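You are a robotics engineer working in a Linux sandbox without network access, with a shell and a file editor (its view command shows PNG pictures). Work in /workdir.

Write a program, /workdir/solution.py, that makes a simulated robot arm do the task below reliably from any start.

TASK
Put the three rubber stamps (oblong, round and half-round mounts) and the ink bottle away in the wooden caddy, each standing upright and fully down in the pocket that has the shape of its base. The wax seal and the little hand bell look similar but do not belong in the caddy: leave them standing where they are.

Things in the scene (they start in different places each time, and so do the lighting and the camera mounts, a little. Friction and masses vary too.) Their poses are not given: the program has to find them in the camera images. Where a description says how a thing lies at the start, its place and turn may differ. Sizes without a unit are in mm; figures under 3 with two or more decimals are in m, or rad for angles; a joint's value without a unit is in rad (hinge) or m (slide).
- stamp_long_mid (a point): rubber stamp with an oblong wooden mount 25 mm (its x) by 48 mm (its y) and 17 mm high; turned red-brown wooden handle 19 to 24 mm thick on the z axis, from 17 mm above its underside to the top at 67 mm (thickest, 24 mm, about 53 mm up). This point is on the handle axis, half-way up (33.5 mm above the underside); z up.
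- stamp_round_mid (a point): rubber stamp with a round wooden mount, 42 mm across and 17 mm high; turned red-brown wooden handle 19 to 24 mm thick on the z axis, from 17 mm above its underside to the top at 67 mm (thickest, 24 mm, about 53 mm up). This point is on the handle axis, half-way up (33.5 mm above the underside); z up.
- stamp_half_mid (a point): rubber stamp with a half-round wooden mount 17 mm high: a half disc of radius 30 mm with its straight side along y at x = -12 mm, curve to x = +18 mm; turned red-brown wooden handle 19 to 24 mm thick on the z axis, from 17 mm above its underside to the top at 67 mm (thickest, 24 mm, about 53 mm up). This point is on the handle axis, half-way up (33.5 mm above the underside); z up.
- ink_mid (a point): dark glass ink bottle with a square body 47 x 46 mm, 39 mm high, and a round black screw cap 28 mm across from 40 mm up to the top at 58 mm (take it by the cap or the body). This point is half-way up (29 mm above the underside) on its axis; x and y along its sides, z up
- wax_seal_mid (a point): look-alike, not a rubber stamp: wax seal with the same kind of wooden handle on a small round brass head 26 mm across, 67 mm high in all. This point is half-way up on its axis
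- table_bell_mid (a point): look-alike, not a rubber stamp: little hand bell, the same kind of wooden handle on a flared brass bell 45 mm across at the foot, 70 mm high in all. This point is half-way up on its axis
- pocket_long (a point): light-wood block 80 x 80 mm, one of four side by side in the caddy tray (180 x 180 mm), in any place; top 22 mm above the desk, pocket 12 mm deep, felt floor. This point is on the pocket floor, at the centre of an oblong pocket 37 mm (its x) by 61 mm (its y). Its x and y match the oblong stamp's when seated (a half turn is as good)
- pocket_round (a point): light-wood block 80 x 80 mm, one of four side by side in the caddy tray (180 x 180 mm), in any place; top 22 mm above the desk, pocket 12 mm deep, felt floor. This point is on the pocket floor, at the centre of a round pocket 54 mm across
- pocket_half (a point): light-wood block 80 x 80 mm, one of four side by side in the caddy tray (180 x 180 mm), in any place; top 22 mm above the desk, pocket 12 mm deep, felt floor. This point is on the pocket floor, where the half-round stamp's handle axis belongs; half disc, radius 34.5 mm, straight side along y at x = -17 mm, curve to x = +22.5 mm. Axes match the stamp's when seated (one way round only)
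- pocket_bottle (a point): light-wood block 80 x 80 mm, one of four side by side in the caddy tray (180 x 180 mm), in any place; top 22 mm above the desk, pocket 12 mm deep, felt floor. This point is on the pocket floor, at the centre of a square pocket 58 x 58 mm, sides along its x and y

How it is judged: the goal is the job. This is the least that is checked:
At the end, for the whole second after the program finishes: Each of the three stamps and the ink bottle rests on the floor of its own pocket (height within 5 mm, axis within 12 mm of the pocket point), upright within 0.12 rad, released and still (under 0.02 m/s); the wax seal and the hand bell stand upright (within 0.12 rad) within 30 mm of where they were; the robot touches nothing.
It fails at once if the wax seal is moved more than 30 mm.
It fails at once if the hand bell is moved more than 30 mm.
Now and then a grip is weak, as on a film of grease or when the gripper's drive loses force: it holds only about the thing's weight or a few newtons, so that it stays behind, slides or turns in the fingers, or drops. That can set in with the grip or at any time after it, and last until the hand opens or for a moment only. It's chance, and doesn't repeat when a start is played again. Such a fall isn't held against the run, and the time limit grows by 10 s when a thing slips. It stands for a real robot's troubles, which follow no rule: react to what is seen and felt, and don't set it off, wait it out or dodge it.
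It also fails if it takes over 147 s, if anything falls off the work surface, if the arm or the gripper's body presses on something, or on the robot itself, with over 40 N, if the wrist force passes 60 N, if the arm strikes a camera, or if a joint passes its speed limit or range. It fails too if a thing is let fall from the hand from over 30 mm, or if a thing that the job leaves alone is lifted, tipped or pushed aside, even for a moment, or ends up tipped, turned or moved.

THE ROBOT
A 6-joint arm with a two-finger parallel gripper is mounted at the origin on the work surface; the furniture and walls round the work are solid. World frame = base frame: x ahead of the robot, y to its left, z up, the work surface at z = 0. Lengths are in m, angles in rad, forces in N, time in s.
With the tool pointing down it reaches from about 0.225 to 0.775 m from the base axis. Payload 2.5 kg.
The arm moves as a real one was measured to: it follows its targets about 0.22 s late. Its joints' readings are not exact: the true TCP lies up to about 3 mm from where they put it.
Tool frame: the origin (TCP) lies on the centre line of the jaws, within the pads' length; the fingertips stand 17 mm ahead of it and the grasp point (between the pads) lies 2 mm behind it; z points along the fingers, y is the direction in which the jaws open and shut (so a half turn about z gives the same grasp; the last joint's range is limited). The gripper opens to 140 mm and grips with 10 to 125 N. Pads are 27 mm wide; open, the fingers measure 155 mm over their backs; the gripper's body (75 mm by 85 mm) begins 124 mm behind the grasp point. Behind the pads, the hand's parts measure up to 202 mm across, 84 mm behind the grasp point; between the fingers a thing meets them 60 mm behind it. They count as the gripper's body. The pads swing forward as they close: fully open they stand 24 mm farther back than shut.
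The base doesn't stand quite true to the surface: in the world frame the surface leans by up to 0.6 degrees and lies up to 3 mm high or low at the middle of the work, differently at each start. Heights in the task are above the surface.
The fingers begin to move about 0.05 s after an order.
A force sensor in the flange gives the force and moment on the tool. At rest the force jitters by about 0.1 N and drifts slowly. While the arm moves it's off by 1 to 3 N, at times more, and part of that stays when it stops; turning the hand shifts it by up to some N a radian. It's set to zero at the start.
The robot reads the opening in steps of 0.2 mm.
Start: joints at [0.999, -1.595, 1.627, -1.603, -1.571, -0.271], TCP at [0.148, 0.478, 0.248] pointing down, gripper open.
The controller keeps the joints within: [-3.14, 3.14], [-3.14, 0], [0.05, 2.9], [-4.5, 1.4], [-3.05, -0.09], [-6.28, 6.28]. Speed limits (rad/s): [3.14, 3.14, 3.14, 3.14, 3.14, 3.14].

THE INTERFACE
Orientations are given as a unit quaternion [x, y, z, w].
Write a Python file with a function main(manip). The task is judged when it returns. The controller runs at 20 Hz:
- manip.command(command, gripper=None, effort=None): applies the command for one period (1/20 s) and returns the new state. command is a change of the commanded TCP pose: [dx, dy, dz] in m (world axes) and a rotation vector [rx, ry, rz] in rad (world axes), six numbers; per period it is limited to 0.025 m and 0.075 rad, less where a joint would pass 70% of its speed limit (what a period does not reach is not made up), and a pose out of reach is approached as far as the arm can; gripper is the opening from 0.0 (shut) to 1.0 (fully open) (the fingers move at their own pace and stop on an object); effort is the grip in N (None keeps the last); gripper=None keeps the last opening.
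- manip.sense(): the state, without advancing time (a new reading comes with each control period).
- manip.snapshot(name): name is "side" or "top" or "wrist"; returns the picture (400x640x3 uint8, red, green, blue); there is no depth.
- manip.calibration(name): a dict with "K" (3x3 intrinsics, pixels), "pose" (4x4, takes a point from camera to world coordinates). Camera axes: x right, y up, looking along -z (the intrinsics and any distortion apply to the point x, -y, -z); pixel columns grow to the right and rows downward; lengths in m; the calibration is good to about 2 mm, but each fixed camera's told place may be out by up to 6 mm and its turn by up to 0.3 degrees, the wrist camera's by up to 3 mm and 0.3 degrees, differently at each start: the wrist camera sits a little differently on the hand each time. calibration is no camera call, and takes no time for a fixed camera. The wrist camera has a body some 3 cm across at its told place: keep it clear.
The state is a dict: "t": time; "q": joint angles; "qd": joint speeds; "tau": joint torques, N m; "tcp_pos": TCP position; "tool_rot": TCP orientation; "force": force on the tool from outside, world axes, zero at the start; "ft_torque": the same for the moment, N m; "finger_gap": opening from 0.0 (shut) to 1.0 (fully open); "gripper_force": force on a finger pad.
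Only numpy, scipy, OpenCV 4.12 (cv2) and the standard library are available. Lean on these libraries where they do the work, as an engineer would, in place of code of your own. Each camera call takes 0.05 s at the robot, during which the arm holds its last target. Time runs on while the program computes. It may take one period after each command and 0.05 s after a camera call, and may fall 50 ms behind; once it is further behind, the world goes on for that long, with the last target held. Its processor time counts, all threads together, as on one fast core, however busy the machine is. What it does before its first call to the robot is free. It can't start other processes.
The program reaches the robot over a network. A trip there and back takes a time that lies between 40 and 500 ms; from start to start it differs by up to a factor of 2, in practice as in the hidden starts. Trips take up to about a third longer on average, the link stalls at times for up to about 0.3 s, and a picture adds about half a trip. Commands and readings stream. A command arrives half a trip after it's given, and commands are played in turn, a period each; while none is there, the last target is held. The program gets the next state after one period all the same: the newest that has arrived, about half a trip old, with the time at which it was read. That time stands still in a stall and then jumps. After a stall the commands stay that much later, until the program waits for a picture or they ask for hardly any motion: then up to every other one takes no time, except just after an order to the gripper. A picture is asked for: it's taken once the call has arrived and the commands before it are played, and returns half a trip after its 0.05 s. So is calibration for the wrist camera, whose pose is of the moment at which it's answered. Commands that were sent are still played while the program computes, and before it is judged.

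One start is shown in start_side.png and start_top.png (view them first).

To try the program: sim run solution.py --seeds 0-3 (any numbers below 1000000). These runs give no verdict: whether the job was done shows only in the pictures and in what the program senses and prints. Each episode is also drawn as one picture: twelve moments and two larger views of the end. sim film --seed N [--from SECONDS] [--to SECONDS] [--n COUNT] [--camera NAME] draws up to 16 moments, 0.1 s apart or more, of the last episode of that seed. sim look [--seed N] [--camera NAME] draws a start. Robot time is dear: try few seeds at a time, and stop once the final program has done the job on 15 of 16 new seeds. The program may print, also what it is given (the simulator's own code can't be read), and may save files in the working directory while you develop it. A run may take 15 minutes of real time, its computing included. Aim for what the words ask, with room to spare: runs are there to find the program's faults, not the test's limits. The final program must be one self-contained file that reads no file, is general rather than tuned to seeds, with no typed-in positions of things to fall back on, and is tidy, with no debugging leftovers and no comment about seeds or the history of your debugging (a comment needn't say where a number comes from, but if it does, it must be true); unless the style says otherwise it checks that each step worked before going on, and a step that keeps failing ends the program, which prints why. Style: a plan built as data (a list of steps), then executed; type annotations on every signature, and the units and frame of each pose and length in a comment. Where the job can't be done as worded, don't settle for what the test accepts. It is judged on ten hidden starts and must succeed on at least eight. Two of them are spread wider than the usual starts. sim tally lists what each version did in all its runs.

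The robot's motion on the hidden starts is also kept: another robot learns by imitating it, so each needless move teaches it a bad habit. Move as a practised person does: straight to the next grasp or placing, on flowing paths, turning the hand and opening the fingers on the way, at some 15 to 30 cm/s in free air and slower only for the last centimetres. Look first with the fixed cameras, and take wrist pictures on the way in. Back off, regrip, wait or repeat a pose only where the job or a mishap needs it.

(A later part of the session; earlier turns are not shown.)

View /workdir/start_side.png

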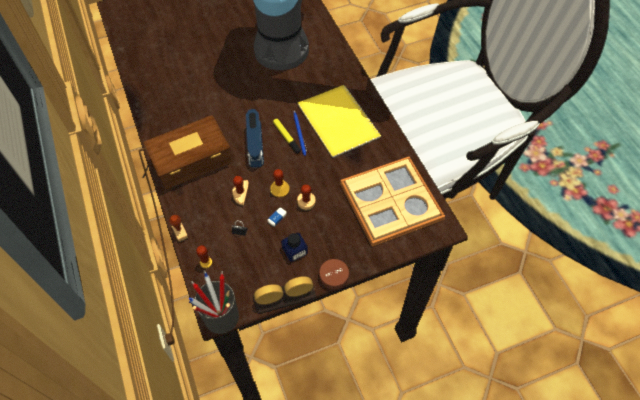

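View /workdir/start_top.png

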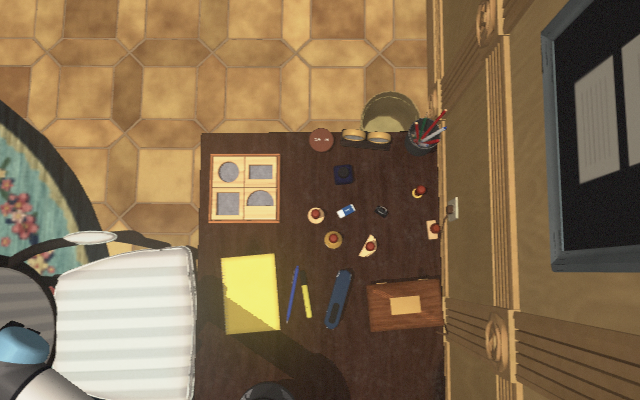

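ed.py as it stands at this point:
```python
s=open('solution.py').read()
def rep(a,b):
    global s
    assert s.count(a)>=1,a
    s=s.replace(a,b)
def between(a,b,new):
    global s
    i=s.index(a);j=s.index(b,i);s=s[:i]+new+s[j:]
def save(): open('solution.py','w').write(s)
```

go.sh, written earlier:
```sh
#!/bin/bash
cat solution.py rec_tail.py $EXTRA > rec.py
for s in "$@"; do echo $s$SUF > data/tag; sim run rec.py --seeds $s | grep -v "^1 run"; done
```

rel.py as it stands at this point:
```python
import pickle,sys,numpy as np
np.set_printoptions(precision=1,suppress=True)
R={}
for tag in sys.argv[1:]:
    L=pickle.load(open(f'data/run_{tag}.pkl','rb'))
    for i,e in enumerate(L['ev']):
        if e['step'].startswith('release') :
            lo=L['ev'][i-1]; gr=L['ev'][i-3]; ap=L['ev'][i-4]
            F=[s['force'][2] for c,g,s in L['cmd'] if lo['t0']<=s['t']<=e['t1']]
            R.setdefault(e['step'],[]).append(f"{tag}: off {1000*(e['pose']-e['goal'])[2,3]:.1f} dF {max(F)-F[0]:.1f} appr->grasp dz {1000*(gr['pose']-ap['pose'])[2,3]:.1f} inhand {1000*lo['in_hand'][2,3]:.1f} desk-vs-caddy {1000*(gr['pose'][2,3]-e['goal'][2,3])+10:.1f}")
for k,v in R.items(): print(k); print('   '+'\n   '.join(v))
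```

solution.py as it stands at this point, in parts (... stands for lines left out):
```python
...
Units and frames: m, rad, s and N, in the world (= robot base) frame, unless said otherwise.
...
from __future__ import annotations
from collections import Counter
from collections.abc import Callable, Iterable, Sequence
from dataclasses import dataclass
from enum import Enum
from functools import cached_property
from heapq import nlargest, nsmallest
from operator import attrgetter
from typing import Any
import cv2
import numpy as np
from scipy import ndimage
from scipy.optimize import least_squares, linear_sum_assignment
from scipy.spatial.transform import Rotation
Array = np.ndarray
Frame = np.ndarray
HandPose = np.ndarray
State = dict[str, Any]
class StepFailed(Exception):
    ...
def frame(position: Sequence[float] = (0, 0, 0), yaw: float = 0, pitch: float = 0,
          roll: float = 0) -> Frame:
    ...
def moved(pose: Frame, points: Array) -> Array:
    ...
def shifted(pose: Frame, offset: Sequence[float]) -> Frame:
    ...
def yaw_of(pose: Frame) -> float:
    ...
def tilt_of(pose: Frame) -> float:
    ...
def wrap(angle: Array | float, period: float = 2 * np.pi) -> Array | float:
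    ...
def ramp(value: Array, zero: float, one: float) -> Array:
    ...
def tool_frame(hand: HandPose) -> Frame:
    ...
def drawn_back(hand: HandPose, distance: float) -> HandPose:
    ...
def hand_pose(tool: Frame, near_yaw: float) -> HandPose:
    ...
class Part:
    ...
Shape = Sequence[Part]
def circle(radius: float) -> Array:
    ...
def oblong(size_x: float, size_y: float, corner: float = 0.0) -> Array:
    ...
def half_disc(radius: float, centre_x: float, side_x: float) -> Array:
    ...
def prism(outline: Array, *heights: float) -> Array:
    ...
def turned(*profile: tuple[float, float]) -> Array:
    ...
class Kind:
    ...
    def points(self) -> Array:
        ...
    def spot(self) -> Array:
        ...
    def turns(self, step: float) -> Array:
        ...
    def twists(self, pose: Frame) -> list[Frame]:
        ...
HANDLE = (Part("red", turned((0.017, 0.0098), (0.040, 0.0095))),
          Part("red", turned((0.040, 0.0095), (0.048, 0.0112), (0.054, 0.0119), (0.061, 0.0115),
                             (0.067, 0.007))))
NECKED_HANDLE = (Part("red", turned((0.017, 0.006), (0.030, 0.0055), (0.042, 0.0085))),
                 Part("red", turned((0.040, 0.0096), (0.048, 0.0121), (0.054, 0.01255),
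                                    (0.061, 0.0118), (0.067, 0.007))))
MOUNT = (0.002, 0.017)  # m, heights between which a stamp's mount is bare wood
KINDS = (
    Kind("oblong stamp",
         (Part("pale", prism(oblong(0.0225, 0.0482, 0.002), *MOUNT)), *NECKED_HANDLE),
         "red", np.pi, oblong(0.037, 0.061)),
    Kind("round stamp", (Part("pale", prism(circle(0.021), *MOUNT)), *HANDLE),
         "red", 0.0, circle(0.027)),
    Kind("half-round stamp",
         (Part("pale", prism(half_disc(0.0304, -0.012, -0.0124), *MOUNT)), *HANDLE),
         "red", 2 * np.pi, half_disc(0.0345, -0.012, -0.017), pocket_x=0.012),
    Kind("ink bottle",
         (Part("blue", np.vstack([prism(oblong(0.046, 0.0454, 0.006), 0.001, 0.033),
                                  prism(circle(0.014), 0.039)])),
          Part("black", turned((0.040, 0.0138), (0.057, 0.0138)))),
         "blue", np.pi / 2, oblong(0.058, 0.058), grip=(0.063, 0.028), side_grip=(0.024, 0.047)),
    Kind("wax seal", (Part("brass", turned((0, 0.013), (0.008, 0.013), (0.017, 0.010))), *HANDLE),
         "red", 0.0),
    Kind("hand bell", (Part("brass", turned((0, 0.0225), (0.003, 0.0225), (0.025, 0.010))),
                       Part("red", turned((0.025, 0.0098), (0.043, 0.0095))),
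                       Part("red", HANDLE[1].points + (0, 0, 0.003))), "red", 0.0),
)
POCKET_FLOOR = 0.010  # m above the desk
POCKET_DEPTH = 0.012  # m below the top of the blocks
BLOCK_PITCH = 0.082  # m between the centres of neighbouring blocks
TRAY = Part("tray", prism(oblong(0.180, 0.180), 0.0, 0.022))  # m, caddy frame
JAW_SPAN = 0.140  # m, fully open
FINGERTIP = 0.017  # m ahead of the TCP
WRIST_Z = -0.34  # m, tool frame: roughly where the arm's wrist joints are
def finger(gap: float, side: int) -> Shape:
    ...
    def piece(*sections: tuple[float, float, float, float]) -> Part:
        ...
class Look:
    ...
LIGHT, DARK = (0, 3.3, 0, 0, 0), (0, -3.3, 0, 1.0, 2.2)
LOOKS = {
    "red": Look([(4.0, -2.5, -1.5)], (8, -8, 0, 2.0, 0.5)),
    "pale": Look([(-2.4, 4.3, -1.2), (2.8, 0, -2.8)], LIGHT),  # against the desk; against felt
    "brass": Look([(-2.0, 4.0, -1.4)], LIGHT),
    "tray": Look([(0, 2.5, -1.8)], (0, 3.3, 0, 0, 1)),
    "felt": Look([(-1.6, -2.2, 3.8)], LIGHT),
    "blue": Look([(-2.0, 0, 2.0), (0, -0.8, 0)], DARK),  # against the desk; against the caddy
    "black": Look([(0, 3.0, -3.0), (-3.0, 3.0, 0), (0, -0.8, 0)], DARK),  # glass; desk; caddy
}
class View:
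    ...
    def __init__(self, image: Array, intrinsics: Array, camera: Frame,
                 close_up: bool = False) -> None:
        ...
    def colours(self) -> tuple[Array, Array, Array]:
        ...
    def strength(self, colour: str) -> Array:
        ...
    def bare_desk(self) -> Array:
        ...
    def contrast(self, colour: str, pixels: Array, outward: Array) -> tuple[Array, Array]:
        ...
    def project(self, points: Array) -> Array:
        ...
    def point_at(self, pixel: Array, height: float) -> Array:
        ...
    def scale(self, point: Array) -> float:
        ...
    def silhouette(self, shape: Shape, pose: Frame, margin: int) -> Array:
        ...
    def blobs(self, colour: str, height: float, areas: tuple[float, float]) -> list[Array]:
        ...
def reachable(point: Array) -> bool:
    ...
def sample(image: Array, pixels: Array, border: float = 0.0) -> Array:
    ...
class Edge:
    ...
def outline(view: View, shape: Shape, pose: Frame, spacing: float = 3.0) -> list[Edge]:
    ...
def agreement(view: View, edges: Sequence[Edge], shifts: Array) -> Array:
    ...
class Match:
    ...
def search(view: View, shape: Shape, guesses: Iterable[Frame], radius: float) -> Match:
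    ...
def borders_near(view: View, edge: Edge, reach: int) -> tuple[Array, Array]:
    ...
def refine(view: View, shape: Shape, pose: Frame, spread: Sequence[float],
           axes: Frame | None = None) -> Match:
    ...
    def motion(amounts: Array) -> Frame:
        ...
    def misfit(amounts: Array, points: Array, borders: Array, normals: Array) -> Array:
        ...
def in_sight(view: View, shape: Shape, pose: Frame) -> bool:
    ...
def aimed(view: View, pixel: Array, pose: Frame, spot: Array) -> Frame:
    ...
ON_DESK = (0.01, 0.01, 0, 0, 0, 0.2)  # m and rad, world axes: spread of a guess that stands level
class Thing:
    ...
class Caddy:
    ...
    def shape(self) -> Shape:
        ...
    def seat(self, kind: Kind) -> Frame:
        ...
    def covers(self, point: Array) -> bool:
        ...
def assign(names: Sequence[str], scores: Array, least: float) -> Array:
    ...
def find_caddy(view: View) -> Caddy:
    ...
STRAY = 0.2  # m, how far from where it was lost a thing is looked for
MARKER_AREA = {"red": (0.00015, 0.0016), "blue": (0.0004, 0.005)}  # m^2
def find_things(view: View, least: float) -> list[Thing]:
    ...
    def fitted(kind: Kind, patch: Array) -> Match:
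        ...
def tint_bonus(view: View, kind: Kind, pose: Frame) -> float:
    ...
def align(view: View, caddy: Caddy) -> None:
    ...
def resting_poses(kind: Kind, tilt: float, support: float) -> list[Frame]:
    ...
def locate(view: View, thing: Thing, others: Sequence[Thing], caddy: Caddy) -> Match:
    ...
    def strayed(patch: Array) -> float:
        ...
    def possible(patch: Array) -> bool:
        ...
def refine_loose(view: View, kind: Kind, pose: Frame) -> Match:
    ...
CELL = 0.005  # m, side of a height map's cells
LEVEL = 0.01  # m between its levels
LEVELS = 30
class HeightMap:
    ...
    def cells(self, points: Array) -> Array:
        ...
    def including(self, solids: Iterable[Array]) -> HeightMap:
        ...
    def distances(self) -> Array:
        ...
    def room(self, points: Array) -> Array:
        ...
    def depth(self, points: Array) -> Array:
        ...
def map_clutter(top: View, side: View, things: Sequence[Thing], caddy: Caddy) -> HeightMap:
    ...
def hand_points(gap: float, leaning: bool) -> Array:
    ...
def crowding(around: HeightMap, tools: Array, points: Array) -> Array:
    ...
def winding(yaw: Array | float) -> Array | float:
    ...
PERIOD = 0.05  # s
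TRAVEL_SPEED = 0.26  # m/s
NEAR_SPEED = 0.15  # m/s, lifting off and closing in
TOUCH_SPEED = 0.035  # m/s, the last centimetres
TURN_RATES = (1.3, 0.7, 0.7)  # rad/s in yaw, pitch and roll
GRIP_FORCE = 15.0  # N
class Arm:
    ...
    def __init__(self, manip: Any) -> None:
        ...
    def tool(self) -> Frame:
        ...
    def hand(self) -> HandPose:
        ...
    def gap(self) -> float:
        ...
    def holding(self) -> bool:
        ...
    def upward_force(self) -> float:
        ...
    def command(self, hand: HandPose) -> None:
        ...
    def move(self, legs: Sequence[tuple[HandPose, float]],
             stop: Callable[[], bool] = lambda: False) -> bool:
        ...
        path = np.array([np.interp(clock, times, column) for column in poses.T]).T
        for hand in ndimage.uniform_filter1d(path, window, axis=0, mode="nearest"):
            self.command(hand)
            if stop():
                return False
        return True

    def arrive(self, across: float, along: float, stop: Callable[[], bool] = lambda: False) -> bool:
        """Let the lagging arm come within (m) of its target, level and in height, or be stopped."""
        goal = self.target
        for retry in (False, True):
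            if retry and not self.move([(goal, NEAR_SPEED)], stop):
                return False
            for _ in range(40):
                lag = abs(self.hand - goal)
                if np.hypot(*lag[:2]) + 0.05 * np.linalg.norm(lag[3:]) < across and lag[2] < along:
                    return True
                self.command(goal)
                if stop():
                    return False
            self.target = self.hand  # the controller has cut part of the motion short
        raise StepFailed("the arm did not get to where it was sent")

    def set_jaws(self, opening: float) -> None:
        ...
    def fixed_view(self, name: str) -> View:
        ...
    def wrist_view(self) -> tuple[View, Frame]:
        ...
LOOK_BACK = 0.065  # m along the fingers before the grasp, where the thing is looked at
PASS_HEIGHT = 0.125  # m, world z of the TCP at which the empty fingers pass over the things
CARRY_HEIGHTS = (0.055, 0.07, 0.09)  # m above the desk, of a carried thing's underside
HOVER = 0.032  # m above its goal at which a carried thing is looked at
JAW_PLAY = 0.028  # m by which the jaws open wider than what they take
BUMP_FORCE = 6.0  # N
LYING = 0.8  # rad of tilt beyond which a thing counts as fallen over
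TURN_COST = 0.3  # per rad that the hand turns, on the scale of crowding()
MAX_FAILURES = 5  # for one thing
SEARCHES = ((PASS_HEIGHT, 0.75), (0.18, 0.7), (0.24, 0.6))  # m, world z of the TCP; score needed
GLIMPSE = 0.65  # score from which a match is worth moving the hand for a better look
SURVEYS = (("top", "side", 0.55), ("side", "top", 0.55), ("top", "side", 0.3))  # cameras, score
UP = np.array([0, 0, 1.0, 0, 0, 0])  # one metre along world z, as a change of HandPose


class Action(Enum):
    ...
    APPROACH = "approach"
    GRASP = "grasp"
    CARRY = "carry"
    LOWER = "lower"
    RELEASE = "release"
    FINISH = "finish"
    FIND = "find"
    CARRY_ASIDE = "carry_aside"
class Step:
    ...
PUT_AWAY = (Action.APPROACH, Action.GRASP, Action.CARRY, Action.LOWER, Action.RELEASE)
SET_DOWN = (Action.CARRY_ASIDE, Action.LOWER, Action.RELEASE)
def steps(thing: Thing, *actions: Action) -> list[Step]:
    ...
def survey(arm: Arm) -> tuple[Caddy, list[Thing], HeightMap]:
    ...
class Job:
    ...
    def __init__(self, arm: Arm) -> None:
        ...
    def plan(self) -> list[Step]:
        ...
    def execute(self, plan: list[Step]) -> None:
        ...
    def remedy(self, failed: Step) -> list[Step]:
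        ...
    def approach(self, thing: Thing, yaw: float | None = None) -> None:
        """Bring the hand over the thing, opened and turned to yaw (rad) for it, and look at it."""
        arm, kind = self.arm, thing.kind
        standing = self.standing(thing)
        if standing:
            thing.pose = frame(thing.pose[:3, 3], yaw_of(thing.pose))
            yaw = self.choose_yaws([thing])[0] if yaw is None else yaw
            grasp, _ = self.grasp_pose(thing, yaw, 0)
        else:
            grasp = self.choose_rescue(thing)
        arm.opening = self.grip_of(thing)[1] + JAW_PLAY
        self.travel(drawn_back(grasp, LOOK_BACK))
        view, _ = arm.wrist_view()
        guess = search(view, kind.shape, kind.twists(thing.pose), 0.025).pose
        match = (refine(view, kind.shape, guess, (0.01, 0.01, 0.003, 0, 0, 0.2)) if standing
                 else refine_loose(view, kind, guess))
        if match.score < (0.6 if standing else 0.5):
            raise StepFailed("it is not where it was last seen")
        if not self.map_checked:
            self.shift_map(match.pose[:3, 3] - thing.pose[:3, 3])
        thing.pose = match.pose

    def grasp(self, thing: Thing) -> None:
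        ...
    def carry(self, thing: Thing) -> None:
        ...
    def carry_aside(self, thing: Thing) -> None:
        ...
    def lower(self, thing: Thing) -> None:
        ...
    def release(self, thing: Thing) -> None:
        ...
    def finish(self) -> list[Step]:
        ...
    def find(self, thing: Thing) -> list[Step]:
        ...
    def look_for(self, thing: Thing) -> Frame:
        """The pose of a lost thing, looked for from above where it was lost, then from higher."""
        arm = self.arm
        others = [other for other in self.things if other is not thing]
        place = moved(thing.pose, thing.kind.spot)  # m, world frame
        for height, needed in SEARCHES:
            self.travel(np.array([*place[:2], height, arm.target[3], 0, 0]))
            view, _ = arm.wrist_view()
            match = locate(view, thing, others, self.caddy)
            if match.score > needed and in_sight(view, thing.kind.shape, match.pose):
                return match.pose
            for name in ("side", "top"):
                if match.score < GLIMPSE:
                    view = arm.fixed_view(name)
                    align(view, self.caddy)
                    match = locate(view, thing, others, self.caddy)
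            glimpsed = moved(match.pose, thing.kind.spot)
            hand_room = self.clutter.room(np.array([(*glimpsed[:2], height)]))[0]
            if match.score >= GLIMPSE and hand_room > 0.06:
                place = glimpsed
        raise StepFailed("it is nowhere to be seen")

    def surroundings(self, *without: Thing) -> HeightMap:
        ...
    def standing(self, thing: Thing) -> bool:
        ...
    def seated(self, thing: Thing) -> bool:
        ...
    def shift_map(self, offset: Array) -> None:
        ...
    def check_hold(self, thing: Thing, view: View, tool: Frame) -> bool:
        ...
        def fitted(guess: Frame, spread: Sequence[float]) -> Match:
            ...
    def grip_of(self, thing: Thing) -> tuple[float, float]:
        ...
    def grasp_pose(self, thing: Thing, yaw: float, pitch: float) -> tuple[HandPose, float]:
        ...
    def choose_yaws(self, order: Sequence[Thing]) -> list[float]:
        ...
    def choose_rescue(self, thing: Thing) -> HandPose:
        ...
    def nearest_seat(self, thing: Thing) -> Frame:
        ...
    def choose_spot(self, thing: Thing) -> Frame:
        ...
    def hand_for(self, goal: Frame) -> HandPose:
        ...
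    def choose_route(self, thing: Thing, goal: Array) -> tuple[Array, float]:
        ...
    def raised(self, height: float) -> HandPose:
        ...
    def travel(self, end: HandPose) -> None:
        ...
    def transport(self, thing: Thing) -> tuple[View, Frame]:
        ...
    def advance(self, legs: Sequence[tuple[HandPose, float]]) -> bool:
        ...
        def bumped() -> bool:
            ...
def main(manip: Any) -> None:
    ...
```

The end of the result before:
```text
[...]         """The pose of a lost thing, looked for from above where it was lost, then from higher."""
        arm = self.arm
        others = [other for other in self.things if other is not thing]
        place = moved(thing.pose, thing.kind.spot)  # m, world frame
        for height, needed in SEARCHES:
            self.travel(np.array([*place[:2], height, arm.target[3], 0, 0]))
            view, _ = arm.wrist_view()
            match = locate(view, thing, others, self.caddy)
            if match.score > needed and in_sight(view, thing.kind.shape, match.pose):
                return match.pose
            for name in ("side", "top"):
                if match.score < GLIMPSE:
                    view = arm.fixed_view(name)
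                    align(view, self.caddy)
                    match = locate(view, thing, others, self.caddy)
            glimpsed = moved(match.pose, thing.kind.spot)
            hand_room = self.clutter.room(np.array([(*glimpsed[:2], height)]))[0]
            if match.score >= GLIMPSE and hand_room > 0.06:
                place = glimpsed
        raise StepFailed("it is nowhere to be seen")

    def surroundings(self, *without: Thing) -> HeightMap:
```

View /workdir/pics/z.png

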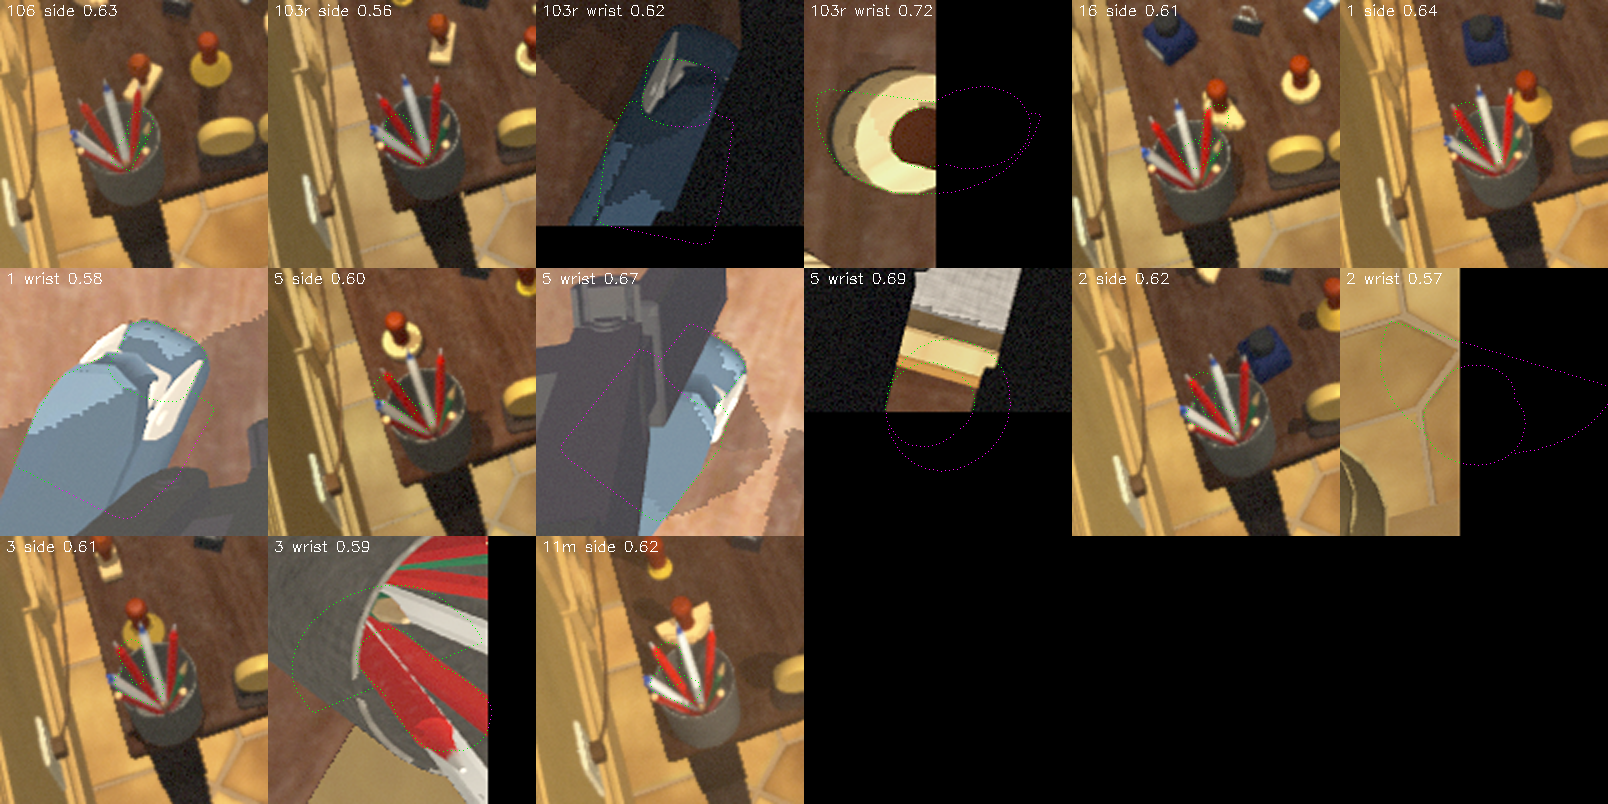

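```bash
cd /workdir && cat > e12.py <<'E'
from ed import *
between('''        for height, needed in SEARCHES:''','''        raise StepFailed("it is nowhere''','''        for height, helpers in SEARCHES:
            for name in helpers:
                view = arm.fixed_view(name)
                align(view, self.caddy)
                match = locate(view, thing, others, self.caddy)
                glimpsed = moved(match.pose, thing.kind.spot)
                hand_room = self.clutter.room(np.array([(*glimpsed[:2], height)]))[0]
                if match.score > FOUND and hand_room > 0.06:
                    place = glimpsed
                    break
            self.travel(np.array([*place[:2], height, arm.target[3], 0, 0]))
            view, _ = arm.wrist_view()
            match = locate(view, thing, others, self.caddy)
            if match.score > FOUND and in_sight(view, thing.kind.shape, match.pose):
                return match.pose
''')
between('''SEARCHES = (''','''UP = np''','''FOUND = 0.7  # score from which a lost thing counts as found
# Tries at the survey: the camera that finds the things, the one that helps, the score needed.
SURVEYS = (("top", "side", 0.55), ("side", "top", 0.55), ("top", "side", 0.3))
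# Looks for a lost thing: world z (m) of the TCP, and the fixed cameras first asked where to look.
SEARCHES = ((PASS_HEIGHT, ()), (0.19, ()), (0.24, ("side", "top")))
''')
save()
E
python3 e12.py; pyflakes solution.py; awk 'length>100{print FNR": "length": "$0}' solution.py; cat >> mishap.py <<'E'

# mode W: hold nothing (jaws opened slightly while lifting), so that the thing stays behind
_carry2=Job.carry
def carry(self,thing):
    if thing not in _done and _modes[len(_done)][0]=='W':
        mode=_modes[len(_done)]; _done.add(thing); CUR[0]='stage x'; arm=self.arm
        self.goal=self.nearest_seat(thing); cmd=arm.command; t0=arm.state['t']; z0=arm.target[2]; d=float(mode[1:]); p0=arm.target[:2].copy()
        def command(hand):
            gone=np.hypot(*(hand[:2]-p0))>=d; command.n+=gone
            arm.opening=0.04 if 0<command.n<7 else 0.0; cmd(hand); arm.opening=0.0
        command.n=0; arm.command=command
        try: return _carry(self,thing)
        finally: del arm.command
    return _carry2(self,thing)
Job.carry=carry
E
echo "- W0 - W0" > data/modes; EXTRA=mishap.py SUF=m ./go.sh 110 && python3 show.py 110m | cut -c1-200
```

```text
seed 110: ran (38.44 s, 1.38 s of it while the program computed)
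  peaks (forces smoothed over 0.04 s; joint_speed as a share of its limit): {'wrist_N': 8.51, 'joint_speed': 0.52}
  printed:
    10.1 s: half-round stamp is in its pocket
    17.7 s: round stamp is in its pocket
    26.5 s: ink bottle is in its pocket
    36.1 s: oblong stamp is in its pocket
    Done: the three stamps and the ink bottle are in their pockets.
seed 110 drawn, picture: /workdir/pics/film_49_110.png
== 110m
  0.4-  4.9 approach half-ro [514.1 -58.  118.7] [80. -0.  0.] gap 51.9 F 0 fz 0.0 | obj [526.3 -58.3   1. ] yaw 75 tilt 0.0 sc 1.00
  4.9-  6.4 grasp half-round [526.3 -58.3  54.2] [80.  0. -0.] gap 22.3 F 15 fz 6.2 | obj [526.8 -58.7   2. ] yaw 75 tilt 0.4 inhand [-0.2  0.5 52.4] 4.6 sc 0.99
  6.4-  8.7 carry half-round [515.4 126.7  95.6] [4.8 0.  0. ] gap 22.3 F 15 fz -0.9 | obj [515.2 125.5  43.8] yaw -1 tilt 0.3 inhand [-0.3  0.7 52.3] 6.4 sc 0.95 0.99
  8.7-  9.7 lower half-round [513.2 128.9  69.6] [6.8 0.  0. ] gap 22.3 F 15 fz -0.5 | obj [513.  128.2  17.3] yaw 0 tilt 0.3 off [-0.  -0.   7.4] sc 
  9.7- 10.1 release half-rou [513.2 129.   64.9] [6.9 0.  0. ] gap 50.4 F 0 fz 0.1 | obj [512.2 128.4   9.6] yaw 1 tilt 1.2 off [-0.8  0.1 -0.4] sc 0.94
 10.1- 12.6 approach round s [ 411.6 -173.2  119.4] [10.  0.  0.] gap 51.9 F 0 fz 0.1 | obj [ 408.7 -173.2   -0. ] yaw -1 tilt 0.0 sc 1.00
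 12.6- 14.0 grasp round stam [ 408.9 -173.3   53.2] [10. -0. -0.] gap 22.0 F 14 fz 7.1 | obj [ 408.6 -173.4    0.4] yaw -2 tilt 0.3 inhand [-0.2  0.  52.9] 11.6 sc 1.00
 14.0- 16.4 carry round stam [583.5  46.4  94.8] [10.  0.  0.] gap 21.7 F 15 fz -0.7 | obj [583.   45.9  27.5] yaw -2 tilt 0.5 inhand [-0.   0.  67.8] 11.6 sc 0.88 1.00 0.87
 16.4- 17.3 lower round stam [582.9  46.3  84.5] [10.  0.  0.] gap 21.7 F 15 fz -0.4 | obj [582.9  46.3  16.7] yaw -2 tilt 0.5 off [-0.   0.   6.8] sc 
 17.3- 17.7 release round st [582.9  46.3  80.2] [10.  0.  0.] gap 49.8 F 0 fz 0.1 | obj [582.2  46.5   9.2] yaw -3 tilt 1.1 off [-0.7  0.3 -0.7] sc 1.00
 17.7- 20.5 approach ink bot [ 520.8 -359.4  128.9] [79.9 -0.   0. ] gap 56.0 F 0 fz 0.3 | obj [ 520.6 -360.7   -0.5] yaw 70 tilt 0.0 sc 1.00
 20.5- 21.9 grasp ink bottle [ 520.6 -360.8   62.7] [80.  0. -0.] gap 25.9 F 15 fz 5.2 | obj [ 520.8 -361.6    0.5] yaw 70 tilt 0.4 inhand [-0.8  0.3 62.3] 10.3 sc 1.00
 21.9- 25.0 carry ink bottle [500.4  45.7 106.4] [101.  -0.   0.] gap 25.9 F 15 fz -2.0 | obj [500.9  44.2  46.7] yaw 90 tilt 0.8 inhand [-1.1  0.3 62.4] 10.8 sc 1.00 0.98
 25.0- 26.1 lower ink bottle [503.5  46.   78.8] [101.3  -0.    0. ] gap 25.9 F 15 fz -1.7 | obj [504.   45.   16.4] yaw 91 tilt 0.8 off [-0.2  0.   6.8] sc 
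 26.1- 26.5 release ink bott [503.7  46.   74.4] [101.3  -0.    0. ] gap 53.9 F 0 fz 0.4 | obj [504.4  48.2  10.6] yaw 91 tilt 3.1 off [0.2 3.2 1. ] sc 0.88
 26.5- 29.4 approach oblong  [ 416.3 -363.7  119.4] [100.  -0.   0.] gap 51.9 F 0 fz 0.2 | obj [ 416.6 -365.7    0.3] yaw 81 tilt 0.0 sc 1.00
 29.4- 30.9 grasp oblong sta [ 416.6 -365.9   53.5] [100.   0.   0.] gap 22.9 F 15 fz 5.7 | obj [ 417.  -366.5   -0. ] yaw 82 tilt 0.2 inhand [-0.7  0.3 53.6] 18.3 sc 0.99
 30.9- 34.5 carry oblong sta [585.9 127.9  97.8] [18.9  0.   0. ] gap 22.6 F 15 fz -1.0 | obj [584.7 127.   32.2] yaw 1 tilt 0.5 inhand [-1.2  0.2 68.5] 18.1 sc 0.60 0.99 0.79
 34.5- 35.6 lower oblong sta [583.7 128.7  84.8] [18.7  0.   0. ] gap 22.6 F 15 fz -0.1 | obj [582.6 128.1  16.3] yaw 1 tilt 0.5 off [-0.  -0.   6.9] sc 
 35.6- 36.1 release oblong s [583.7 128.7  80.4] [18.7  0.  -0. ] gap 50.7 F 0 fz 0.5 | obj [582.3 128.3  10.7] yaw 1 tilt 0.6 off [-0.3  0.2  1.2] sc 0.99
 36.1- 37.1 finish           [583.9 128.7 153. ] [18.7 -0.  -0. ] gap 50.7 F 0 fz -0.0 sc
```

```bash
cd /workdir && sed -i 's/0<command.n<7/0<command.n<11/' mishap.py && echo "W0 W0 W0 -" > data/modes; EXTRA=mishap.py SUF=m ./go.sh 110 && python3 show.py 110m | cut -c1-200
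```

```text
seed 110: ran (54.53 s, 1.46 s of it while the program computed)
  peaks (forces smoothed over 0.04 s; joint_speed as a share of its limit): {'wrist_N': 8.8, 'joint_speed': 0.5}
  printed:
    7.2 s: carry half-round stamp: it slipped out of the fingers
    14.3 s: half-round stamp is in its pocket
    19.0 s: carry round stamp: it slipped out of the fingers
    23.1 s: carry round stamp: it slipped out of the fingers
    30.2 s: round stamp is in its pocket
    35.3 s: carry ink bottle: it slipped out of the fingers
    42.8 s: ink bottle is in its pocket
    52.0 s: oblong stamp is in its pocket
    Done: the three stamps and the ink bottle are in their pockets.
seed 110 drawn, picture: /workdir/pics/film_50_110.png
== 110m
  0.4-  4.9 approach half-ro [514.1 -58.  118.8] [80. -0.  0.] gap 51.9 F 0 fz 0.4 | obj [526.4 -58.3   1. ] yaw 75 tilt 0.0 sc 1.00
  4.9-  6.4 grasp half-round [526.3 -58.3  54.3] [80.  0. -0.] gap 22.3 F 15 fz 6.1 | obj [526.8 -58.7   1.9] yaw 75 tilt 0.3 inhand [-0.3  0.5 52.4] 4.6 sc 0.99
  6.4-  7.2 carry half-round [526.2 -49.9  97. ] [76.4  0.  -0. ] gap 7.3 F 0 fz 0.2 | obj [526.6 -50.3  44.6] yaw 72 tilt 0.3 inhand [-0.3  0.5 52.4] 4.6 sc 
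  7.2-  8.3 find half-round  [526.4 -49.7 124.9] [58.6  0.  -0. ] gap 51.9 F 0 fz 0.1 | obj [525.6 -58.4   0.5] yaw 75 tilt 0.7 sc 1.00
  8.3-  8.9 approach half-ro [525.7 -57.5 119.5] [59.8  0.   0. ] gap 51.9 F 0 fz -0.3 | obj [525.5 -58.6   0.9] yaw 75 tilt 0.0 sc 1.00
  8.9- 10.3 grasp half-round [525.5 -58.5  54.3] [60. -0. -0.] gap 22.3 F 16 fz 6.1 | obj [525.8 -58.6   1.8] yaw 76 tilt 0.4 inhand [ 0.1  0.3 52.5] -15.9 sc 1.00
 10.3- 12.7 carry half-round [515.2 126.5  95.8] [-15.7   0.   -0. ] gap 22.3 F 15 fz -0.6 | obj [515.3 125.6  43.7] yaw -0 tilt 0.4 inhand [ 0.1  0.4 52.6] -15.1 sc 0.93 0.98
 12.7- 13.8 lower half-round [513.  129.3  69.3] [-14.7   0.   -0. ] gap 22.3 F 15 fz -0.9 | obj [513.  128.9  16.7] yaw 0 tilt 0.4 off [-0.  -0.   7.4] sc 
 13.8- 14.3 release half-rou [513.  129.3  64.5] [-14.7   0.   -0. ] gap 50.4 F 0 fz -0.0 | obj [512.5 129.2   9.9] yaw 0 tilt 1.0 off [-0.5  0.3  0.5] sc 0.95
 14.3- 16.7 approach round s [ 411.5 -173.4  119.4] [10.  0.  0.] gap 51.9 F 0 fz 0.4 | obj [ 408.7 -173.3    0. ] yaw -0 tilt 0.0 sc 0.99
 16.7- 18.2 grasp round stam [ 408.9 -173.3   53.3] [10. -0. -0.] gap 22.0 F 15 fz 7.3 | obj [ 408.7 -173.4    0.6] yaw -1 tilt 0.3 inhand [-0.2  0.  52.9] 11.3 sc 1.00
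 18.2- 19.0 carry round stam [ 419.9 -160.2   98.5] [10. -0. -0.] gap 0.5 F 0 fz 0.1 | obj [ 419.7 -160.2   45.7] yaw -1 tilt 0.3 inhand [-0.2  0.  52.9] 11.3 sc 
 19.0- 20.3 find round stamp [ 420.  -159.8  125. ] [10. -0.  0.] gap 51.9 F 0 fz -0.1 | obj [ 408.5 -173.3   -2. ] yaw -2 tilt 0.8 sc 1.00
 20.3- 20.9 approach round s [ 409.1 -172.6  116.6] [10.  0.  0.] gap 51.9 F 0 fz -0.1 | obj [ 408.2 -173.5   -1.7] yaw -3 tilt 0.0 sc 1.00
 20.9- 22.4 grasp round stam [ 408.3 -173.5   51.6] [10. -0. -0.] gap 22.0 F 14 fz 7.3 | obj [ 408.4 -173.4   -0.6] yaw -3 tilt 0.6 inhand [ 0.2 -0.1 52.3] 12.9 sc 0.98
 22.4- 23.1 carry round stam [ 412.5 -168.7   89.8] [10. -0. -0.] gap 0.6 F 0 fz 0.2 | obj [ 412.7 -168.6   37.5] yaw -3 tilt 0.5 inhand [ 0.2 -0.1 52.3] 12.9 sc 
 23.1- 24.3 find round stamp [ 412.6 -168.4  124.9] [10. -0. -0.] gap 51.9 F 0 fz -0.1 | obj [ 408.5 -173.2   -2. ] yaw -3 tilt 0.8 sc 1.00
 24.3- 24.8 approach round s [ 409.1 -172.5  117.8] [10.  0.  0.] gap 51.9 F 0 fz 0.5 | obj [ 408.2 -173.5   -1.7] yaw -4 tilt 0.0 sc 1.00
 24.8- 26.3 grasp round stam [ 408.4 -173.5   51.5] [10. -0. -0.] gap 22.0 F 14 fz 8.1 | obj [ 408.4 -173.4   -0.6] yaw -3 tilt 0.5 inhand [ 0.1 -0.1 52.3] 13.4 sc 0.98
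 26.3- 28.8 carry round stam [583.   46.8  94.3] [10.  0.  0.] gap 21.9 F 15 fz -0.5 | obj [583.   46.   40.7] yaw -5 tilt 0.2 inhand [ 0.5  0.3 54.2] 14.8 sc 0.98 0.90
 28.8- 29.8 lower round stam [582.4  46.4  71.9] [10.  0.  0.] gap 21.9 F 15 fz -0.4 | obj [582.8  46.2  17.7] yaw -5 tilt 0.2 off [-0.   0.   7.2] sc 
 29.8- 30.2 release round st [582.4  46.3  67.3] [10.  0.  0.] gap 49.9 F 0 fz 0.4 | obj [582.   46.3   9.6] yaw -6 tilt 1.2 off [-0.9  0.2 -0.9] sc 0.99
 30.2- 33.1 approach ink bot [ 520.9 -359.4  128.9] [79.9 -0.   0. ] gap 56.0 F 0 fz 0.1 | obj [ 520.6 -360.8   -0.5] yaw 70 tilt 0.0 sc 0.99
 33.1- 34.5 grasp ink bottle [ 520.6 -360.9   62.8] [80.  0. -0.] gap 25.9 F 15 fz 5.5 | obj [ 520.7 -361.6    0.4] yaw 70 tilt 0.4 inhand [-0.7  0.3 62.4] 10.4 sc 1.00
 34.5- 35.3 carry ink bottle [ 520.9 -361.1  111.1] [80.  0. -0.] gap 5.1 F 0 fz -0.5 | obj [ 521.1 -361.9   48.6] yaw 70 tilt 0.5 inhand [-0.7  0.3 62.4] 10.4 sc 
 35.3- 36.0 find ink bottle  [ 520.8 -356.4  132. ] [80.9  0.  -0. ] gap 56.0 F 0 fz -0.5 | obj [ 521.3 -366.2   -6.5] yaw 70 tilt 0.9 sc 1.00
 36.0- 36.5 approach ink bot [ 521.2 -365.3  122. ] [80.2 -0.   0. ] gap 56.0 F 0 fz 0.3 | obj [ 520.6 -361.7   -3.3] yaw 70 tilt 0.0 sc 1.00
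 36.5- 38.0 grasp ink bottle [ 520.6 -361.8   59.9] [80.  0. -0.] gap 26.0 F 16 fz 4.4 | obj [ 520.6 -362.    -1.4] yaw 70 tilt 0.1 inhand [-0.2  0.  61.4] 10.2 sc 1.00
 38.0- 41.1 carry ink bottle [500.8  45.  106.2] [100.9  -0.    0. ] gap 26.0 F 15 fz -1.4 | obj [501.1  44.1  48. ] yaw 90 tilt 0.4 inhand [-0.4  0.2 61.1] 10.7 sc 1.00 0.97
 41.1- 42.3 lower ink bottle [503.8  45.4  74.6] [101.2  -0.    0. ] gap 26.0 F 15 fz -1.7 | obj [504.   45.   13.5] yaw 91 tilt 0.4 off [-0.2  0.   4.2] sc 
 42.3- 42.8 release ink bott [503.9  45.3  72.8] [101.2  -0.    0. ] gap 54.1 F 0 fz 0.2 | obj [504.4  48.1  10.4] yaw 91 tilt 2.8 off [0.2 3.2 1.1] sc 0.89
 42.8- 45.5 approach oblong  [ 416.3 -363.7  119.5] [100.  -0.   0.] gap 51.9 F 0 fz 0.1 | obj [ 416.6 -365.7    0.2] yaw 82 tilt 0.0 sc 1.00
 45.5- 46.9 grasp oblong sta [ 416.6 -365.9   53.6] [100.   0.   0.] gap 22.9 F 15 fz 5.7 | obj [ 417.  -366.5    0.1] yaw 82 tilt 0.2 inhand [-0.7  0.3 53.6] 18.2 sc 0.99
 46.9- 50.5 carry oblong sta [585.8 128.   97.1] [18.8  0.   0. ] gap 22.9 F 15 fz -1.1 | obj [584.8 127.   46. ] yaw 1 tilt 0.5 inhand [-1.   0.3 53.9] 18.3 sc 0.96 0.82
 50.5- 51.5 lower oblong sta [583.4 128.8  69.8] [18.8  0.   0. ] gap 22.9 F 15 fz -0.2 | obj [582.5 128.2  15.9] yaw 1 tilt 0.4 off [-0.  -0.   7.3] sc 
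 51.5- 52.0 release oblong s [583.4 128.8  65.1] [18.8  0.  -0. ] gap 51.0 F 0 fz 0.6 | obj [582.  128.4  10.8] yaw 1 tilt 0.7 off [-0.5  0.2  2.2] sc 0.94
 52.0- 53.1 finish           [583.6 128.8 152.7] [18.8 -0.  -0. ] gap 51.0 F 0 fz -0.1 sc
```

```bash
cd /workdir && python3 - <<'E'
import pickle,numpy as np
for tag in '110m 106'.split():
    L=pickle.load(open(f'data/run_{tag}.pkl','rb'))
    print([(p['step'][:4],round(float(np.abs(p['before']['qd']).max()),2),round(float(np.abs(p['after']['qd']).max()),2)) for p in L['pics']])
E
cat > e13.py <<'E'
from ed import *
rep('''    def arrive(self, across: float, along: float, stop: Callable[[], bool] = lambda: False) -> bool:
        """Let the lagging arm come within (m) of its target, level and in height, or be stopped."""
''','''    def arrive(self, across: float, along: float, stop: Callable[[], bool] = lambda: False,
               joint_speed: float = np.inf) -> bool:
        """Let the lagging arm come within (m) of its target, level and in height; False if stopped.

        With joint_speed (rad/s), also let it slow down to that.
        """
''')
rep('''                if np.hypot(*lag[:2]) + 0.05 * np.linalg.norm(lag[3:]) < across and lag[2] < along:
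''','''                if (np.hypot(*lag[:2]) + 0.05 * np.linalg.norm(lag[3:]) < across and lag[2] < along
                        and np.abs(self.state["qd"]).max() < joint_speed):
''')
rep('''            self.travel(np.array([*place[:2], height, arm.target[3], 0, 0]))
''','''            self.travel(np.array([*place[:2], height, arm.target[3], 0, 0]))
            arm.arrive(0.005, 0.005, joint_speed=0.1)  # it may still be swinging from a sudden stop
''')
rep('''            thing.pose = frame(thing.pose[:3, 3], yaw_of(thing.pose))
''','''            thing.pose = frame((*thing.pose[:2, 3], self.clutter.corner[2]), yaw_of(thing.pose))
''')
save()
E
python3 e13.py; pyflakes solution.py; awk 'length>100{print FNR": "length": "$0}' solution.py; sed -n '/^class Job/,/# ---- choosing poses/p' solution.py
```

```text
[('surv', 0.0, 0.0), ('surv', 0.0, 0.0), ('appr', 0.08, 0.02), ('gras', 0.02, 0.0), ('find', 0.07, 0.01), ('appr', 0.14, 0.04), ('gras', 0.02, 0.0), ('carr', 0.2, 0.03), ('rele', 0.03, 0.0), ('appr', 0.11, 0.02), ('gras', 0.02, 0.0), ('find', 0.08, 0.02), ('appr', 0.09, 0.02), ('gras', 0.02, 0.0), ('find', 0.06, 0.01), ('appr', 0.07, 0.04), ('gras', 0.02, 0.0), ('carr', 0.08, 0.01), ('rele', 0.03, 0.0), ('appr', 0.11, 0.02), ('gras', 0.02, 0.0), ('find', 0.19, 0.1), ('appr', 0.03, 0.02), ('gras', 0.02, 0.0), ('carr', 0.24, 0.07), ('rele', 0.01, 0.0), ('appr', 0.07, 0.01), ('gras', 0.02, 0.0), ('carr', 0.2, 0.05), ('rele', 0.04, 0.01), ('fini', 0.2, 0.05)]
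[('surv', 0.0, 0.0), ('surv', 0.0, 0.0), ('appr', 0.06, 0.01), ('gras', 0.03, 0.0), ('carr', 0.18, 0.03), ('rele', 0.03, 0.0), ('appr', 0.06, 0.01), ('gras', 0.02, 0.0), ('carr', 0.2, 0.04), ('rele', 0.03, 0.0), ('appr', 0.14, 0.02), ('gras', 0.02, 0.0), ('find', 0.21, 0.04), ('appr', 0.01, 0.09), ('gras', 0.02, 0.0), ('carr', 0.22, 0.06), ('rele', 0.03, 0.01), ('appr', 0.06, 0.01), ('find', 0.02, 0.06), ('find', 0.06, 0.02), ('find', 0.03, 0.0), ('appr', 0.01, 0.0), ('gras', 0.02, 0.0), ('carr', 0.17, 0.03), ('rele', 0.02, 0.0), ('fini', 0.25, 0.05)]
class Job:
    """What is known of the desk, and the actions that steps are made of."""

    def __init__(self, arm: Arm) -> None:
        self.arm = arm
        self.caddy, self.things, self.clutter = survey(arm)
        self.map_checked = False  # whether the wrist camera has corrected the fixed ones' offset
        self.in_hand: Frame | None = None  # m, tool frame: the held thing's pose
        self.goal = np.eye(4)  # m, world frame: the pose the held thing is to be put in
        self.failures: Counter[Thing | None] = Counter()

    # ---- the plan

    def plan(self) -> list[Step]:
        """Put away the things nearest the caddy first, which clears the way for the rest."""
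        wanted = [thing for thing in self.things if thing.kind.pocket is not None]
        wanted.sort(key=lambda thing: np.linalg.norm(thing.pose[:3, 3] - self.caddy.pose[:3, 3]))
        plan = []
        for thing, yaw in zip(wanted, self.choose_yaws(wanted)):
            plan += [Step(Action.APPROACH, thing, yaw), *steps(thing, *PUT_AWAY[1:])]
        return [*plan, Step(Action.FINISH)]

    def execute(self, plan: list[Step]) -> None:
        """Do the steps in turn. A step may return further steps, which come next."""
        while plan:
            step, *plan = plan
            try:
                arguments = [value for value in (step.thing, step.yaw) if value is not None]
                plan = (getattr(self, step.action.value)(*arguments) or []) + plan
            except StepFailed as failure:
                name = step.thing.kind.name if step.thing else "job"
                message = f"{step.action.value} {name}: {failure}"
                self.failures[step.thing] += 1
                if self.failures[step.thing] >= MAX_FAILURES:
                    raise StepFailed(f"{message} ({MAX_FAILURES} failures)") from failure
                print(f"{self.arm.state['t']:.1f} s: {message}")
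                rest = [later for later in plan if later.thing is not step.thing]
                plan = self.remedy(step) + rest

    def remedy(self, failed: Step) -> list[Step]:
        """The steps that take the place of a failed one and of the rest for that thing."""
        thing = failed.thing
        if thing is None:
            return [failed]
        if self.in_hand is None or not self.arm.holding:
            return steps(thing, Action.FIND)
        if self.failures[thing] == 1 and self.caddy.covers(self.goal[:3, 3]):
            return steps(thing, Action.CARRY, Action.LOWER, Action.RELEASE)
        return steps(thing, *SET_DOWN, *PUT_AWAY)

    # ---- actions

    def approach(self, thing: Thing, yaw: float | None = None) -> None:
        """Bring the hand over the thing, opened and turned to yaw (rad) for it, and look at it."""
        arm, kind = self.arm, thing.kind
        standing = self.standing(thing)
        if standing:
            thing.pose = frame((*thing.pose[:2, 3], self.clutter.corner[2]), yaw_of(thing.pose))
            yaw = self.choose_yaws([thing])[0] if yaw is None else yaw
            grasp, _ = self.grasp_pose(thing, yaw, 0)
        else:
            grasp = self.choose_rescue(thing)
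        arm.opening = self.grip_of(thing)[1] + JAW_PLAY
        self.travel(drawn_back(grasp, LOOK_BACK))
        view, _ = arm.wrist_view()
        guess = search(view, kind.shape, kind.twists(thing.pose), 0.025).pose
        match = (refine(view, kind.shape, guess, (0.01, 0.01, 0.003, 0, 0, 0.2)) if standing
                 else refine_loose(view, kind, guess))
        if match.score < (0.6 if standing else 0.5):
            raise StepFailed("it is not where it was last seen")
        if not self.map_checked:
            self.shift_map(match.pose[:3, 3] - thing.pose[:3, 3])
        thing.pose = match.pose

    def grasp(self, thing: Thing) -> None:
        """Close in, grip, and see how the thing sits between the fingers."""
        arm = self.arm
        grasp, _ = self.grasp_pose(thing, *arm.target[3:5])
        if not self.advance([(drawn_back(grasp, 0.03), NEAR_SPEED), (grasp, 0.7 * NEAR_SPEED)]):
            raise StepFailed("the fingers bumped into something")
        arm.set_jaws(0.0)
        view, tool = arm.wrist_view()
        if abs(arm.gap - self.grip_of(thing)[1]) > 0.008:
            raise StepFailed(f"the jaws shut to {1000 * arm.gap:.0f} mm")
        guess = search(view, thing.kind.shape, [thing.pose], 0.008).pose
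        lean = 0.02 if self.standing(thing) else 0.1
        match = refine(view, thing.kind.shape, guess, (0.005, 0.005, 0.003, lean, lean, 0.1))
        if match.score < 0.3:
            raise StepFailed("it does not show between the fingers")
        thing.pose = match.pose
        self.in_hand = np.linalg.inv(tool) @ match.pose

    def carry(self, thing: Thing) -> None:
        """Take the thing to just above its pocket, and look at both."""
        self.goal = self.nearest_seat(thing)
        view, tool = self.transport(thing)
        if not self.check_hold(thing, view, tool):
            raise StepFailed("it cannot be made out between the fingers")
        for other in self.things:
            view.blind |= view.silhouette(other.kind.shape, other.pose, 2)
        guess = search(view, self.caddy.shape, [self.caddy.pose], 0.02).pose
        match = refine(view, self.caddy.shape, guess, (0.01, 0.01, 0.005, 0.005, 0.005, 0.05))
        if match.score < 0.4:
            raise StepFailed("the caddy cannot be made out")
        correction = match.pose @ np.linalg.inv(self.caddy.pose)
        for other in self.things:
            if other is not thing and self.caddy.covers(other.pose[:3, 3]):
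                other.pose = correction @ other.pose
        self.caddy.pose = match.pose
        self.goal = self.nearest_seat(thing)

    def carry_aside(self, thing: Thing) -> None:
        """Take the thing to just above a free spot of desk, bringing it upright on the way."""
        self.goal = self.choose_spot(thing)
        self.check_hold(thing, *self.transport(thing))
        self.goal = frame(self.goal[:3, 3], yaw_of(thing.pose))

    def lower(self, thing: Thing) -> None:
        """Let the thing down on to its goal."""
        arm = self.arm
        down = self.hand_for(self.goal)
        # The arm is stiff and late, so it stops a hair short instead of pressing on the floor.
        arrived = self.advance([(down + 0.018 * UP, 0.5 * NEAR_SPEED),
                                (down + 0.0025 * UP, TOUCH_SPEED)])
        thing.pose = arm.tool @ self.in_hand
        if not arm.holding:
            raise StepFailed("it slipped out of the fingers")
        short = arm.hand[2] - down[2]
        if not arrived and short > 0.007 and self.caddy.covers(self.goal[:3, 3]):
            raise StepFailed(f"it is stuck {1000 * short:.0f} mm above the pocket floor")

    def release(self, thing: Thing) -> None:
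        """Let go, and see that the thing stays where it was put."""
        self.in_hand = None
        self.arm.set_jaws(self.arm.gap + JAW_PLAY)
        view, _ = self.arm.wrist_view()
        self.arm.target = self.arm.hand  # at rest and free: forget any motion that was cut short
        guess = search(view, thing.kind.shape, [self.goal], 0.012).pose
        match = refine_loose(view, thing.kind, guess)
        thing.pose = match.pose
        if match.score < 0.25 or not (self.seated(thing) or self.standing(thing)):
            raise StepFailed("it does not sit as it should")
        if self.caddy.covers(self.goal[:3, 3]):
            print(f"{self.arm.state['t']:.1f} s: {thing.kind.name} is in its pocket")

    def finish(self) -> list[Step]:
        """Lift the hand clear, and check that nothing in sight has left its pocket since."""
        self.arm.move([(self.raised(PASS_HEIGHT + 0.03), TRAVEL_SPEED)])
        view, _ = self.arm.wrist_view()
        for thing in self.things:
            shape = thing.kind.shape
            if (thing.kind.pocket is not None and in_sight(view, shape, thing.pose)
                    and search(view, shape, [thing.pose], 0.01).score < 0.4):
                self.failures[None] += 1
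                if self.failures[None] >= MAX_FAILURES:
                    raise StepFailed(f"the {thing.kind.name} does not stay in its pocket")
                return [Step(Action.FIND, thing), Step(Action.FINISH)]
        return []

    def find(self, thing: Thing) -> list[Step]:
        """Look for a thing that got away, and return the steps that put it away from there."""
        arm = self.arm
        self.in_hand = None
        arm.opening = thing.kind.grip[1] + JAW_PLAY
        thing.pose = self.look_for(thing)
        if self.seated(thing):
            print(f"{arm.state['t']:.1f} s: {thing.kind.name} is in its pocket")
            return []
        if self.standing(thing):
            return steps(thing, *PUT_AWAY)
        return steps(thing, Action.APPROACH, Action.GRASP, *SET_DOWN, *PUT_AWAY)

    # ---- what is known

    def look_for(self, thing: Thing) -> Frame:
        """The pose of a lost thing, looked for from above where it was lost, then from higher."""
        arm = self.arm
        others = [other for other in self.things if other is not thing]
        place = moved(thing.pose, thing.kind.spot)  # m, world frame
        for height, helpers in SEARCHES:
            for name in helpers:
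                view = arm.fixed_view(name)
                align(view, self.caddy)
                match = locate(view, thing, others, self.caddy)
                glimpsed = moved(match.pose, thing.kind.spot)
                hand_room = self.clutter.room(np.array([(*glimpsed[:2], height)]))[0]
                if match.score > FOUND and hand_room > 0.06:
                    place = glimpsed
                    break
            self.travel(np.array([*place[:2], height, arm.target[3], 0, 0]))
            arm.arrive(0.005, 0.005, joint_speed=0.1)  # it may still be swinging from a sudden stop
            view, _ = arm.wrist_view()
            match = locate(view, thing, others, self.caddy)
            if match.score > FOUND and in_sight(view, thing.kind.shape, match.pose):
                return match.pose
        raise StepFailed("it is nowhere to be seen")

    def surroundings(self, *without: Thing) -> HeightMap:
        """Height map of all on the desk but the given things."""
        solids = [moved(thing.pose, part.points) for thing in self.things if thing not in without
                  for part in thing.kind.shape]
        return self.clutter.including([*solids, moved(self.caddy.pose, TRAY.points)])

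    def standing(self, thing: Thing) -> bool:
        """Whether the thing stands upright on the desk."""
        return tilt_of(thing.pose) < 0.12 and not self.caddy.covers(thing.pose[:3, 3])

    def seated(self, thing: Thing) -> bool:
        """Whether the thing stands upright on the floor of its pocket."""
        offset = thing.pose[:3, 3] - self.caddy.seat(thing.kind)[:3, 3]
        return tilt_of(thing.pose) < 0.12 and np.hypot(*offset[:2]) < 0.01 and offset[2] < 0.006

    def shift_map(self, offset: Array) -> None:
        """Move all that the fixed cameras saw by their offset (m) from the wrist camera."""
        self.map_checked = True
        self.caddy.pose = shifted(self.caddy.pose, offset)
        self.clutter.corner = self.clutter.corner + offset
        for thing in self.things:
            thing.pose = shifted(thing.pose, offset)

    def check_hold(self, thing: Thing, view: View, tool: Frame) -> bool:
        """Measure again how the held thing hangs, as it may have slid or swung in the fingers."""
        shape = thing.kind.shape
        contrasting = [part for part in shape if part.colour != "pale"]  # wood hardly shows on wood
        thing.pose = tool @ self.in_hand
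        pivot = shifted(tool, moved(thing.pose, (0, 0, self.grip_of(thing)[0])) - tool[:3, 3])

        def fitted(guess: Frame, spread: Sequence[float]) -> Match:
            guess = search(view, shape, thing.kind.twists(guess), 0).pose
            return refine(view, shape, guess, spread, pivot)
        best = fitted(thing.pose, (0.001, 0.001, 0.002, 0, 0.02, 0.1))
        if min(best.score, search(view, contrasting, [thing.pose], 0).score) < 0.88:
            guesses = [shifted(pivot @ frame(pitch=swing) @ np.linalg.inv(pivot) @ thing.pose,
                               (0, 0, -slide)) for slide in np.arange(-0.012, 0.017, 0.004)
                       for swing in np.arange(-0.72, 0.73, 0.12)]
            slipped = fitted(search(view, shape, guesses, 0).pose,
                             (0.001, 0.001, 0.006, 0.01, 0.1, 0.1))
            drift = np.linalg.norm((best.pose - thing.pose)[:3, 3])
            if slipped.score > best.score + (0.1 if drift < 0.002 else -0.03):
                best = slipped
        if search(view, contrasting, [best.pose], 0).score < 0.35:
            return False
        thing.pose = best.pose
        self.in_hand = np.linalg.inv(tool) @ best.pose
        return True

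    # ---- choosing poses
```

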